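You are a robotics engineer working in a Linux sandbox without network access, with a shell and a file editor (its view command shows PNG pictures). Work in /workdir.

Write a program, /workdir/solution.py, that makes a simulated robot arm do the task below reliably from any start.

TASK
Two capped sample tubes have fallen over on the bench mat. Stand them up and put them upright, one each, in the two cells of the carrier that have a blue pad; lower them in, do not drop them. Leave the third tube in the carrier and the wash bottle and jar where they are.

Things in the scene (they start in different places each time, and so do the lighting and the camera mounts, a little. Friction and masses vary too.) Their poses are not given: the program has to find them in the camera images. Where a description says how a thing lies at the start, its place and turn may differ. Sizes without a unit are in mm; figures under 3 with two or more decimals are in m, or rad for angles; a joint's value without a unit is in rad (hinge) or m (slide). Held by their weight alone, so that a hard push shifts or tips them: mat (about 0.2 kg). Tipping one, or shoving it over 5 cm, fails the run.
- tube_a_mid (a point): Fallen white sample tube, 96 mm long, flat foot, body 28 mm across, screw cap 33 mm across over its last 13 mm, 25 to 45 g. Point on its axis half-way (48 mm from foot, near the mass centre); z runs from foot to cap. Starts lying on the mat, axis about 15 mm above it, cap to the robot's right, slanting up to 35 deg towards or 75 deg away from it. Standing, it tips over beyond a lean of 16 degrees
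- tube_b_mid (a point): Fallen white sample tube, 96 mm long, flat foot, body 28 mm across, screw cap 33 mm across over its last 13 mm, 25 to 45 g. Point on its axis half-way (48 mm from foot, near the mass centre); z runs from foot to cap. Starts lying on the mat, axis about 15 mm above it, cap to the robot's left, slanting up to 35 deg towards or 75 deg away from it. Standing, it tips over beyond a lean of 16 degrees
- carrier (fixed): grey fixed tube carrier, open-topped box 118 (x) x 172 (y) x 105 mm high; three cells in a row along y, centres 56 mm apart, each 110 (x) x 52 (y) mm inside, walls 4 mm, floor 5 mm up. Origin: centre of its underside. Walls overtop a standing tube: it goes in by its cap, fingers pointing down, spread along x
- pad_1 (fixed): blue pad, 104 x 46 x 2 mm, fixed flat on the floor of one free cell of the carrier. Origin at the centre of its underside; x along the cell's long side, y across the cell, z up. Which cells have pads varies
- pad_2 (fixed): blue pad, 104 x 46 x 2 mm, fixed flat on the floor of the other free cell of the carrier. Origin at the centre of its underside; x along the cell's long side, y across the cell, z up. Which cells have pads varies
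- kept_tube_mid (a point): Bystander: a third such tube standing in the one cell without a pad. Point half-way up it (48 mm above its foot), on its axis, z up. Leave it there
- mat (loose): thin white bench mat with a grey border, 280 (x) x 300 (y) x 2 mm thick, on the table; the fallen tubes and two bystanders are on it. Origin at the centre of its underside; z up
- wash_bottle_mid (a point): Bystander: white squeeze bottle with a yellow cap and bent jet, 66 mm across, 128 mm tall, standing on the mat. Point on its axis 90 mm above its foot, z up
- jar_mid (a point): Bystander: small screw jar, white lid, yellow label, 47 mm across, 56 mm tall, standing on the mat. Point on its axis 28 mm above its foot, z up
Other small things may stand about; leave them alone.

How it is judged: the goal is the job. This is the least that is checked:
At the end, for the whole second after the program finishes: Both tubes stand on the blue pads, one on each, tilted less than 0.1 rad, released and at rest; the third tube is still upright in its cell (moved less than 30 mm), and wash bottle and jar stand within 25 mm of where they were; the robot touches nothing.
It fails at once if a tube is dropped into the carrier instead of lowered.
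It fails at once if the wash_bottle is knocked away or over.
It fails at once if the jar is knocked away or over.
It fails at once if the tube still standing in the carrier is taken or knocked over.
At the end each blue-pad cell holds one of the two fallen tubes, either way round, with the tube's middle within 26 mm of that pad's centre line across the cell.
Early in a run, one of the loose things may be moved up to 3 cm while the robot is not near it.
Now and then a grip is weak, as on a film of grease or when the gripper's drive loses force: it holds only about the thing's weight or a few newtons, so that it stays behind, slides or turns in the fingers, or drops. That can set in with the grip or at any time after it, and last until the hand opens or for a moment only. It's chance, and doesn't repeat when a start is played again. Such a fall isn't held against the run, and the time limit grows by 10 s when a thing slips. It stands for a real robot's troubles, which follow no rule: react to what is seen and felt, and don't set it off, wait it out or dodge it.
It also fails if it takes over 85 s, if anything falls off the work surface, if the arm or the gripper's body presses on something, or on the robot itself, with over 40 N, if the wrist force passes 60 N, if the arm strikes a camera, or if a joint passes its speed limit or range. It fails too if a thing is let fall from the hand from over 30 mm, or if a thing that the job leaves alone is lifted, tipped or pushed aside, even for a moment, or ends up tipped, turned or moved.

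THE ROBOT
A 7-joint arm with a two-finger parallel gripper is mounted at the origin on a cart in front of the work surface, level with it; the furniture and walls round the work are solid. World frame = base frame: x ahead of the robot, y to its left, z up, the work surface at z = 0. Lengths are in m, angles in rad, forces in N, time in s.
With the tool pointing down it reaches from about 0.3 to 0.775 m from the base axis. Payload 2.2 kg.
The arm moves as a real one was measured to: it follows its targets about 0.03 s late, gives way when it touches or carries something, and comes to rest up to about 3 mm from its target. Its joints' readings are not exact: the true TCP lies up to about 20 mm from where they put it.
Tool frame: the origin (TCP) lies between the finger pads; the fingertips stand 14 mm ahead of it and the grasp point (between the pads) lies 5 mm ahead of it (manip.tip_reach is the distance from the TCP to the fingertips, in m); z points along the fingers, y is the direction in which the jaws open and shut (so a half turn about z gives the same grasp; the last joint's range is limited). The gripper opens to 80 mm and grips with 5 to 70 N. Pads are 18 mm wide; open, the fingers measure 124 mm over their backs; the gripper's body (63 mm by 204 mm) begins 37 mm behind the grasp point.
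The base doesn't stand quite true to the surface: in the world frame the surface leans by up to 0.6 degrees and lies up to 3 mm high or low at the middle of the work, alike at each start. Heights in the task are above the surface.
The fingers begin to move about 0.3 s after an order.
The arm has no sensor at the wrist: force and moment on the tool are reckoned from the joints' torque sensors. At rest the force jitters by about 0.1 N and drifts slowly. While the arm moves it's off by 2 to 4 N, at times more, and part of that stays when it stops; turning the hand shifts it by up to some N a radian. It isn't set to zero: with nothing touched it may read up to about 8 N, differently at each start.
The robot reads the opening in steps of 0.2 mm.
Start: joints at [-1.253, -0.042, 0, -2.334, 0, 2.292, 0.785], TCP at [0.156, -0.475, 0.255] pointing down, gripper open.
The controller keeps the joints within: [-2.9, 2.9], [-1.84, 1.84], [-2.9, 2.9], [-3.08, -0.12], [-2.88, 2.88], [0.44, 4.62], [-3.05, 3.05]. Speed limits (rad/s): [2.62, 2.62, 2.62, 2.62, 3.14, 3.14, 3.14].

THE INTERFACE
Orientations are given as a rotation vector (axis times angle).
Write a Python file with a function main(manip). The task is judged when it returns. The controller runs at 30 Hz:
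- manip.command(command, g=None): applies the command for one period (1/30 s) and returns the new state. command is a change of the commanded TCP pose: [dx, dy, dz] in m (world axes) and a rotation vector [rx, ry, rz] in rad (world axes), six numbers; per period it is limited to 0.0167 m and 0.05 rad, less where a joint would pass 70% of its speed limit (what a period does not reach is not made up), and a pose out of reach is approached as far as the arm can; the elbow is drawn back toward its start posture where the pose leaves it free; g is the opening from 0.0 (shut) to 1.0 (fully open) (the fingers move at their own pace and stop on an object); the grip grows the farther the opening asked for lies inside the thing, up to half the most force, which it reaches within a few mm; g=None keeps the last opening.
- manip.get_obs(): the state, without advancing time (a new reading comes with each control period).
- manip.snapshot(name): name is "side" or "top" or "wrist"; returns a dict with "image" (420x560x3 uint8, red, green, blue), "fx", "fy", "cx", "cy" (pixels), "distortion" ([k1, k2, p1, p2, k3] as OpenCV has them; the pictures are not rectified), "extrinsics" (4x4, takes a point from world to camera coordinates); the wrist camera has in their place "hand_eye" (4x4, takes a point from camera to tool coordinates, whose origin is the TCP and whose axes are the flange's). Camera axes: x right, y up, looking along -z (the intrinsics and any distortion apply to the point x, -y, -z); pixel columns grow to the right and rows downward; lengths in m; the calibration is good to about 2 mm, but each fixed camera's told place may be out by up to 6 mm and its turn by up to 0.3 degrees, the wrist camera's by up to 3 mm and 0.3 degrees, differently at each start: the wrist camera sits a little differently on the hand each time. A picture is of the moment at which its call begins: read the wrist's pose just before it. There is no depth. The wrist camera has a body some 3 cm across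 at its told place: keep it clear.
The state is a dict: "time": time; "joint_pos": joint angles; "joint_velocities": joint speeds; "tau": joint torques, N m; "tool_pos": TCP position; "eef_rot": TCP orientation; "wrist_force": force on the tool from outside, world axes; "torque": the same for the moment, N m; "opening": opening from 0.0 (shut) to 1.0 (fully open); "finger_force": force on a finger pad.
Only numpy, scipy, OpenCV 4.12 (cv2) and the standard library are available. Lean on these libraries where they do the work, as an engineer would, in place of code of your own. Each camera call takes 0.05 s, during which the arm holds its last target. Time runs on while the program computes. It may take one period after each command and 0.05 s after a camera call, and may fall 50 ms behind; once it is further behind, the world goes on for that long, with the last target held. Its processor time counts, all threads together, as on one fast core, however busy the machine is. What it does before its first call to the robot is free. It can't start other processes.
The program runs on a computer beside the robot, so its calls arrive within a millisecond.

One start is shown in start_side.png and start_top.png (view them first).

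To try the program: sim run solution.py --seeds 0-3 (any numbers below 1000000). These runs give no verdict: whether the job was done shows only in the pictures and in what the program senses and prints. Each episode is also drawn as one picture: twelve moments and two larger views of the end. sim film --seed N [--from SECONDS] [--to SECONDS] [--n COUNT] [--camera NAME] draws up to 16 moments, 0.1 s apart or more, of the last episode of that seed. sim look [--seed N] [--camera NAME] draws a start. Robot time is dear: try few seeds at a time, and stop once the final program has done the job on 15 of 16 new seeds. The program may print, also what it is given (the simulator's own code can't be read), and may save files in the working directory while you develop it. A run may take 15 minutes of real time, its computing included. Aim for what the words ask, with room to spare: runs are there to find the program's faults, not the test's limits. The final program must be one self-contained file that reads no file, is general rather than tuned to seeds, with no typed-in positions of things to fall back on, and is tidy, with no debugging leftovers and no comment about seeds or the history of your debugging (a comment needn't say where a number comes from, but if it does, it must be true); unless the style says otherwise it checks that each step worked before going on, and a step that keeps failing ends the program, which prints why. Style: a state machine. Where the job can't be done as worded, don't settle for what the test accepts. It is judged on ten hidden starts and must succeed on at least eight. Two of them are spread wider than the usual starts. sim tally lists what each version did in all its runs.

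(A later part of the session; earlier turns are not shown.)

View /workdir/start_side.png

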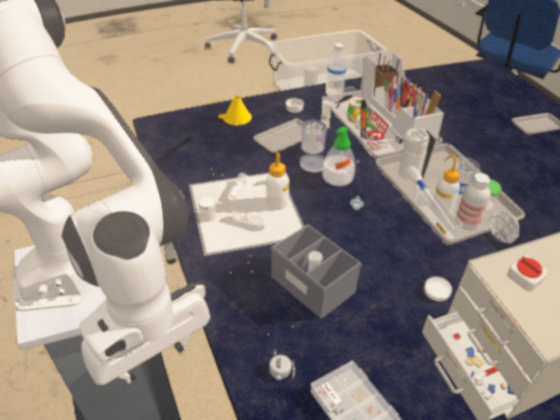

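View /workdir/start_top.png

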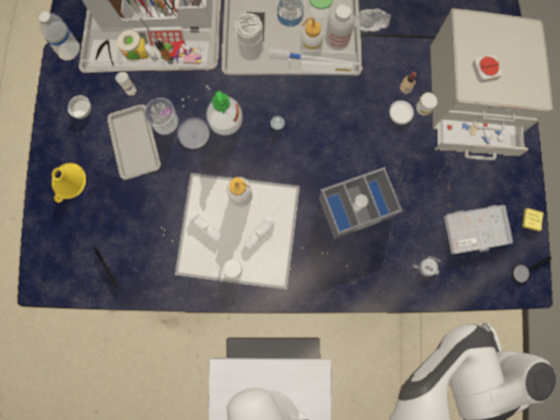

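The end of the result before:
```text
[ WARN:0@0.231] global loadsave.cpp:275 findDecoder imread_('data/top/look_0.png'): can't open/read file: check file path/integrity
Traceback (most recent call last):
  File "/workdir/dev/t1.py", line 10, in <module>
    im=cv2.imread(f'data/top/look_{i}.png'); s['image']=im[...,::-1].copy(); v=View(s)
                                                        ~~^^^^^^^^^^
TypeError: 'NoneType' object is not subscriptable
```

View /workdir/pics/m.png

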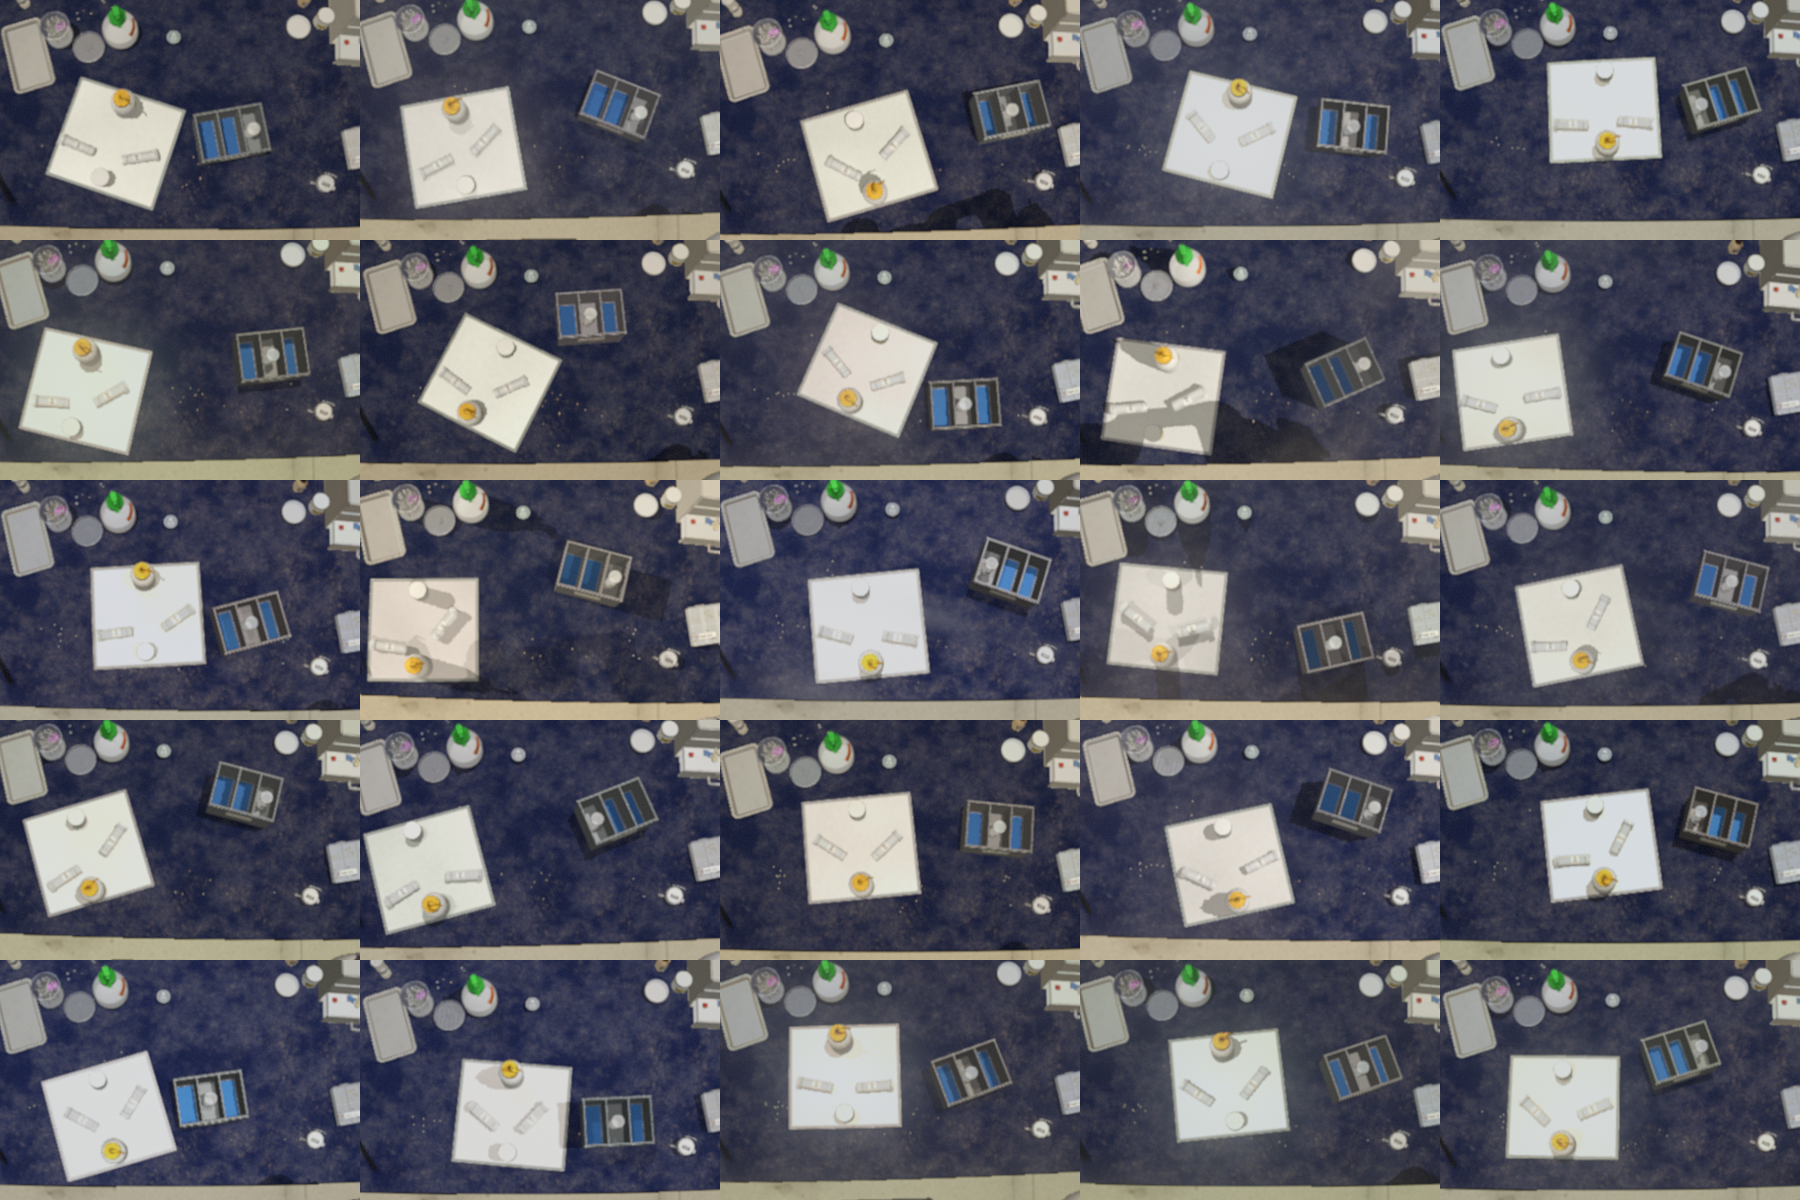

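```bash
cd /workdir; ls data/top | wc -l; cd data/top; mv look_13.png look_0.png; for i in $(seq 14 40); do mv look_$i.png look_$((i-1)).png; done; cd ../..; python3 dev/t1.py
```

View /workdir/pics/m.png

```text
40
0 0.2 [0.49 0.13] 0.82 [ 0.49 -0.17] 0.098 [0.   0.59 0.66] [0.121, 0.104, 0.096]
1 0.18 [0.58 0.1 ] 0.81 [ 0.52 -0.28] 0.093 [0.4  0.   0.56] [0.124, 0.093, 0.089]
2 0.17 [0.58 0.1 ] 0.87 [ 0.61 -0.29] 0.154 [0.   0.51 0.59] [0.149, 0.132, 0.103]
3 0.17 [0.56 0.15] 0.86 [ 0.48 -0.23] 0.112 [0.55 0.   0.71] [0.125, 0.096, 0.092]
4 0.16 [0.46 0.13] 0.78 [ 0.59 -0.31] 0.094 [0.44 0.52 0.  ] [0.125, 0.082, 0.081]
5 0.17 [0.48 0.03] 0.95 [ 0.59 -0.31] 0.112 [0.47 0.56 0.  ] [0.134, 0.094, 0.085]
6 0.19 [0.5 0.2] 0.85 [ 0.43 -0.21] 0.13 [0.   0.59 0.67] [0.105, 0.082, 0.082]
7 0.18 [0.52 0.2 ] 0.69 [ 0.48 -0.28] 0.094 [0.34 0.   0.48] [0.15, 0.088, 0.082]
8 0.18 [0.49 0.16] 0.83 [ 0.49 -0.29] 0.135 [0.36 0.   0.52] [0.117, 0.088, 0.087]
9 0.2 [0.49 0.12] 0.89 [ 0.57 -0.2 ] 0.137 [0.   0.5  0.59] [0.098, 0.092, 0.091]
10 0.18 [0.55 0.12] 0.83 [ 0.49 -0.25] 0.102 [0.36 0.   0.49] [0.104, 0.086, 0.082]
11 0.17 [0.46 0.12] 0.81 [ 0.51 -0.3 ] 0.133 [0.   0.56 0.64] [0.093, 0.091, 0.086]
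12 0.16 [0.48 0.08] 0.9 [ 0.59 -0.24] 0.115 [0.56 0.65 0.  ] [0.113, 0.088, 0.088]
13 0.16 [0.48 0.16] 0.75 [ 0.57 -0.25] 0.1 [0.   0.68 0.73] [0.105, 0.105, 0.098]
14 0.15 [0.46 0.04] 0.82 [ 0.55 -0.34] 0.108 [0.28 0.   0.42] [0.107, 0.101, 0.093]
15 0.17 [0.52 0.04] 0.69 [ 0.51 -0.28] 0.087 [0.45 0.   0.58] [0.113, 0.094, 0.083]
16 0.16 [ 0.58 -0.  ] 0.91 [ 0.58 -0.31] 0.125 [0.28 0.37 0.  ] [0.089, 0.088, 0.086]
17 0.16 [0.48 0.22] 0.69 [ 0.54 -0.28] 0.098 [0.36 0.   0.5 ] [0.15, 0.094, 0.083]
18 0.16 [0.49 0.09] 0.91 [ 0.65 -0.18] 0.127 [0.47 0.   0.6 ] [0.15, 0.096, 0.09]
19 0.17 [0.52 0.04] 0.87 [ 0.41 -0.21] 0.099 [0.52 0.   0.66] [0.11, 0.108, 0.101]
20 0.16 [0.46 0.22] 0.86 [ 0.49 -0.26] 0.153 [0.   0.   0.13] [0.15, 0.135, 0.126]
21 0.17 [0.47 0.25] 0.78 [ 0.51 -0.26] 0.126 [0.   0.61 0.69] [0.084, 0.083, 0.083]
22 0.17 [0.51 0.04] 0.9 [ 0.47 -0.23] 0.121 [0.42 0.   0.57] [0.13, 0.087, 0.086]
23 0.17 [0.48 0.28] 0.9 [ 0.6  -0.19] 0.151 [0.   0.62 0.71] [0.146, 0.109, 0.105]
24 0.17 [0.48 0.04] 0.76 [ 0.6  -0.34] 0.135 [0.45 0.52 0.  ] [0.098, 0.089, 0.084]
25 0.16 [0.5 0.2] 0.78 [ 0.42 -0.23] 0.157 [0.07 0.   0.21] [0.113, 0.11, 0.104]
26 0.17 [0.48 0.07] 0.87 [ 0.57 -0.34] 0.123 [0.41 0.   0.57] [0.124, 0.095, 0.089]
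27 0.17 [0.52 0.2 ] 0.89 [ 0.65 -0.22] 0.136 [0.   0.56 0.65] [0.104, 0.091, 0.089]
28 0.16 [0.48 0.26] 0.82 [ 0.6  -0.25] 0.135 [0.27 0.37 0.  ] [0.099, 0.098, 0.085]
29 0.17 [0.53 0.06] 0.88 [ 0.56 -0.3 ] 0.103 [0.41 0.   0.55] [0.112, 0.094, 0.088]
30 0.17 [0.49 0.04] 0.86 [ 0.63 -0.29] 0.17 [0.   0.52 0.58] [0.109, 0.101, 0.09]
31 0.18 [0.54 0.  ] 0.88 [ 0.58 -0.31] 0.129 [0.39 0.48 0.  ] [0.096, 0.095, 0.089]
32 0.17 [0.46 0.15] 0.82 [ 0.48 -0.12] 0.104 [0.6  0.   0.75] [0.096, 0.083, 0.083]
33 0.19 [0.46 0.03] 0.89 [ 0.42 -0.24] 0.164 [0.52 0.   0.68] [0.145, 0.109, 0.104]
34 0.18 [0.57 0.1 ] 0.75 [ 0.54 -0.23] 0.095 [0.38 0.   0.42] [0.11, 0.091, 0.09]
35 0.18 [0.54 0.04] 0.79 [ 0.56 -0.31] 0.116 [0.23 0.   0.38] [0.137, 0.097, 0.088]
36 0.18 [0.48 0.11] 0.86 [ 0.6  -0.21] 0.124 [0.   0.47 0.55] [0.092, 0.086, 0.082]
37 0.17 [0.45 0.19] 0.87 [ 0.55 -0.26] 0.134 [0.   0.59 0.7 ] [0.15, 0.109, 0.096]
38 0.17 [0.49 0.04] 0.79 [ 0.59 -0.3 ] 0.095 [0.43 0.47 0.  ] [0.122, 0.086, 0.083]
39 0.18 [0.56 0.02] 0.86 [ 0.58 -0.34] 0.102 [0.47 0.52 0.  ] [0.101, 0.089, 0.088]
```

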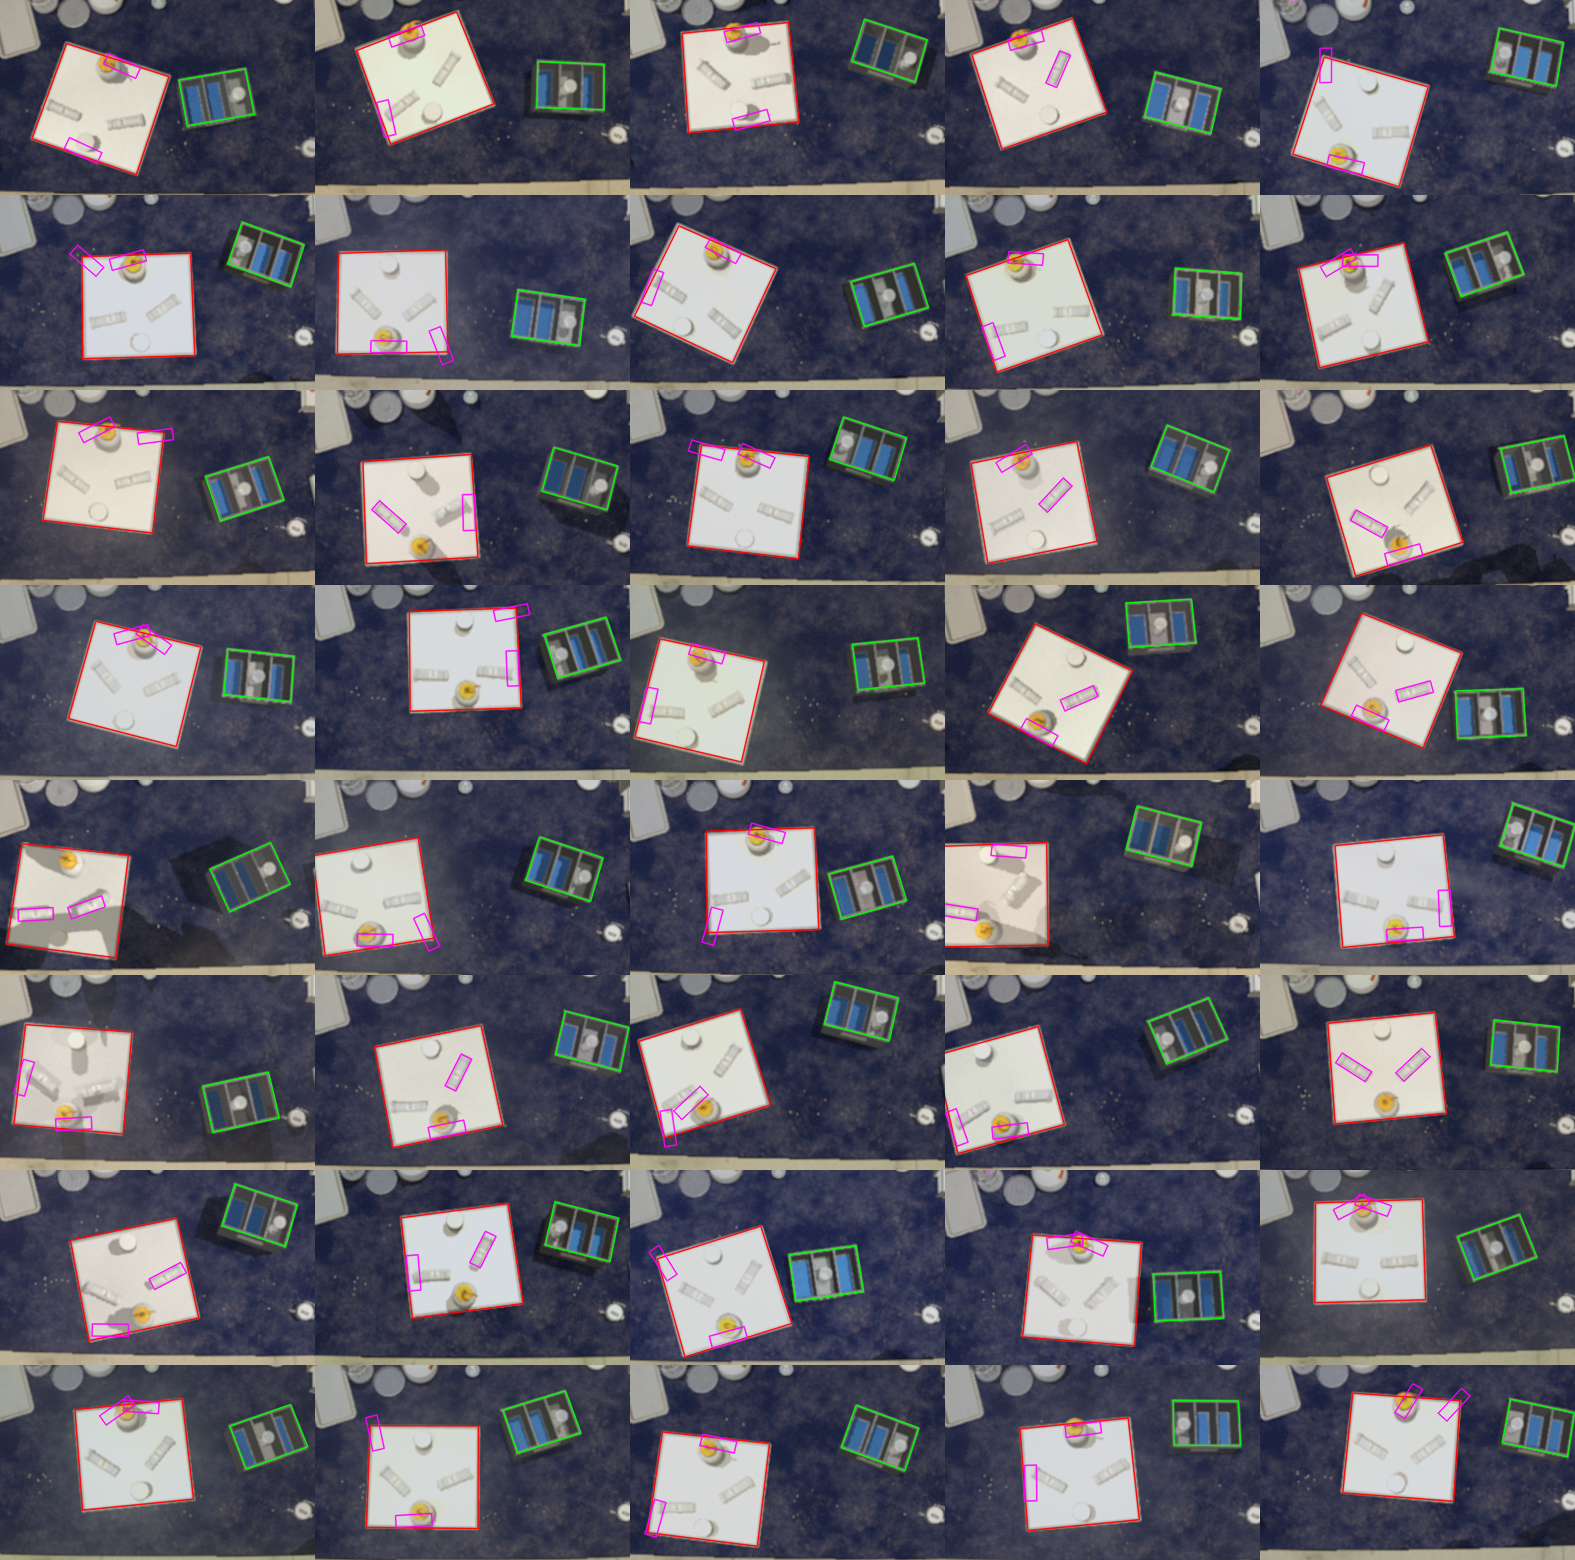

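```bash
cd /workdir; cat dev/lib.py > dev/probe1.py; cat >> dev/probe1.py <<'E'
import pickle
def main(m):
    D=[];L=[]
    def snap(tag,names=('wrist',)):
        for n in names:
            o=m.get_obs(); s=m.snapshot(n); D.append((tag,n,o,s))
    snap('start',('top','side'))
    v=View(D[0][3]); mat=find_mat(v); car=find_carrier(v)
    o=m.get_obs()
    p=np.array(o['tool_pos']); r=Rot.from_rotvec(o['eef_rot'])
    def go(p1,r1,T):
        nonlocal p,r
        n=int(T*30); p0=p.copy(); r0=r; w=(r1*r0.inv()).as_rotvec()
        for i in range(1,n+7):
            s=min(i/n,1); s=s*s*(3-2*s)
            pn=p0+(np.array(p1)-p0)*s; rn=Rot.from_rotvec(w*s)*r0
            o=m.command(np.r_[pn-p,(rn*r.inv()).as_rotvec()]); p,r=pn,rn
            L.append((p,r.as_matrix(),o))
        print((o['tool_pos']-p).round(4),o['joint_pos'].round(2))
    def ori(yaw,pitch): return Rot.from_euler('ZYX',[yaw,pitch,np.pi])
    go(mat[0]+[-.04,0,.33],ori(0,-.34),2.2); snap('survey')
    c=mat[0]+.085*heading(mat[1]+np.pi/2)
    go(c+[0,0.03,.16],ori(0,0),1); snap('b0')
    go(c+[0,0.05,.16],ori(-np.pi/2,-.7),2); snap('b45')
    go(car[0]+[0,0,.12],ori(car[1],0),2.2); snap('car')
    pickle.dump((D,L),open('data/p1_%d_%d.pkl'%(mat[0][0]*1000,mat[0][1]*1000),'wb'))
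E
sim run dev/probe1.py --seeds 0,11,20,23,25,31,32,16; ls -tr data; python3 -c "
import cv2,numpy as np,pickle,glob
rows=[np.hstack([d[3]['image'][...,::-1] for d in pickle.load(open(f,'rb'))[0][2:]]) for f in sorted(glob.glob('data/p1_*'))]
cv2.imwrite('pics/m.png',np.vstack(rows[:4]));cv2.imwrite('pics/m2.png',np.vstack(rows[4:]))"
```

View /workdir/pics/m.png

View /workdir/pics/m2.png

```text
seed 0: ran (9.89 s, 0.09 s of it while the program computed)
  peaks (forces smoothed over 0.04 s; joint_speed as a share of its limit): {'wrist_N': 2.07, 'joint_speed': 0.7}
  printed:
    [-0.0002 -0.0017  0.0007] [-0.23 -0.38  0.53 -2.53  0.16  2.52  0.97]
    [ 0.0011 -0.001   0.0003] [ 0.02  0.37  0.42 -2.08 -0.23  2.41  1.37]
    [ 0.0009 -0.0015 -0.0004] [ 1.12  0.67 -0.59 -1.72 -0.24  1.89  3.05]
    [ 0.0004  0.0108 -0.0017] [ 0.22  0.11 -0.51 -2.25  0.07  2.37  0.32]
seed 11: ran (9.91 s, 0.11 s of it while the program computed)
  peaks (forces smoothed over 0.04 s; joint_speed as a share of its limit): {'wrist_N': 1.95, 'joint_speed': 0.76}
  printed:
    [-0.0002 -0.0016  0.0007] [-0.21 -0.52  0.49 -2.64  0.24  2.5   0.88]
    [ 0.0011 -0.0011  0.0002] [-0.03  0.2   0.48 -2.33 -0.16  2.51  1.36]
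    [ 0.0004 -0.0025 -0.0021] [ 1.31  0.5  -0.7  -2.02 -0.26  2.02  3.05]
    [-0.0031  0.0235 -0.0058] [ 0.05  0.32 -0.55 -2.    0.22  2.27  0.44]
seed 20: ran (9.91 s, 0.11 s of it while the program computed)
  peaks (forces smoothed over 0.04 s; joint_speed as a share of its limit): {'wrist_N': 2.02, 'joint_speed': 0.75}
  printed:
    [-0.     -0.0016  0.0007] [-0.18 -0.51  0.64 -2.59  0.25  2.47  1.06]
    [ 0.0011 -0.0009  0.0003] [ 0.03  0.32  0.55 -2.19 -0.26  2.45  1.54]
    [ 0.0006 -0.0015 -0.0016] [ 1.37  0.67 -0.71 -1.79 -0.12  1.88  3.05]
    [-0.0027  0.0675 -0.0093] [ 0.48  0.16 -0.89 -2.29  0.15  2.45  0.06]
seed 23: ran (9.91 s, 0.11 s of it while the program computed)
  peaks (forces smoothed over 0.04 s; joint_speed as a share of its limit): {'wrist_N': 1.98, 'joint_speed': 0.75}
  printed:
    [-0.0025 -0.0086 -0.0001] [-0.2  -0.46  0.75 -2.53  0.22  2.47  1.18]
    [-0.0015 -0.008  -0.0005] [ 0.07  0.38  0.6  -2.12 -0.32  2.42  1.66]
    [-0.0018 -0.0085 -0.0023] [ 1.43  0.76 -0.74 -1.66 -0.02  1.79  3.05]
    [-0.0051  0.0044 -0.0042] [ 0.07  0.41 -0.44 -1.85  0.21  2.21  0.52]
seed 25: ran (9.86 s, 0.06 s of it while the program computed)
  peaks (forces smoothed over 0.04 s; joint_speed as a share of its limit): {'wrist_N': 1.99, 'joint_speed': 0.75}
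  printed:
    [-0.0001 -0.0016  0.0007] [-0.21 -0.41  0.63 -2.53  0.17  2.5   1.08]
    [ 0.0011 -0.0009  0.0003] [ 0.05  0.36  0.5  -2.12 -0.26  2.42  1.51]
    [ 0.0008 -0.001  -0.0013] [ 1.3   0.71 -0.68 -1.71 -0.12  1.85  3.05]
    [ 0.0009  0.0052 -0.0007] [ 0.99 -0.36 -1.51 -2.38 -0.49  2.3   0.37]
seed 31: ran (9.86 s, 0.06 s of it while the program computed)
  peaks (forces smoothed over 0.04 s; joint_speed as a share of its limit): {'wrist_N': 1.98, 'joint_speed': 0.73}
  printed:
    [-0.0003 -0.0016  0.0006] [-0.36 -0.28  0.34 -2.48  0.18  2.54  0.65]
    [ 0.0011 -0.0016  0.0003] [-0.12  0.25  0.32 -2.24 -0.13  2.48  1.08]
    [ 0.0011 -0.0025 -0.0002] [ 0.93  0.46 -0.56 -2.02 -0.46  2.09  3.05]
    [-0.0001  0.0041 -0.0013] [-0.32  0.5  -0.19 -1.67  0.11  2.16  0.49]
seed 32: ran (9.85 s, 0.05 s of it while the program computed)
  peaks (forces smoothed over 0.04 s; joint_speed as a share of its limit): {'wrist_N': 1.85, 'joint_speed': 0.75}
  printed:
    [-0.0001 -0.0016  0.0007] [-0.19 -0.53  0.55 -2.64  0.26  2.48  0.95]
    [ 0.0011 -0.001   0.0003] [-0.01  0.17  0.53 -2.37 -0.16  2.52  1.43]
    [ 0.0003 -0.0034 -0.0027] [ 1.41  0.49 -0.73 -2.05 -0.22  2.01  3.05]
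    [-0.0018  0.0047 -0.0043] [ 0.66  0.07 -0.9  -2.32  0.09  2.32  0.26]
seed 16: ran (9.89 s, 0.09 s of it while the program computed)
  peaks (forces smoothed over 0.04 s; joint_speed as a share of its limit): {'wrist_N': 1.97, 'joint_speed': 0.71}
  printed:
    [-0.0002 -0.0016  0.0006] [-0.37 -0.21  0.37 -2.4   0.13  2.54  0.69]
    [ 0.0012 -0.0016  0.0003] [-0.1   0.34  0.3  -2.11 -0.15  2.43  1.09]
    [ 0.0004 -0.0016 -0.0005] [ 0.78  0.52 -0.41 -1.89 -0.49  2.03  3.04]
    [-0.      0.0261 -0.0038] [-0.33  0.39 -0.13 -1.85  0.05  2.28  0.13]
seed 0 drawn, picture: /workdir/pics/film_9_0.png
seed 11 drawn, picture: /workdir/pics/film_9_11.png
seed 16 drawn, picture: /workdir/pics/film_9_16.png
seed 20 drawn, picture: /workdir/pics/film_9_20.png
seed 23 drawn, picture: /workdir/pics/film_9_23.png
seed 25 drawn, picture: /workdir/pics/film_9_25.png
seed 31 drawn, picture: /workdir/pics/film_9_31.png
seed 32 drawn, picture: /workdir/pics/film_9_32.png
8 run
p0.pkl
top
p1_455_190.pkl
p1_455_245.pkl
p1_505_135.pkl
p1_470_115.pkl
p1_545_-5.pkl
p1_485_185.pkl
p1_460_145.pkl
p1_570_0.pkl
```

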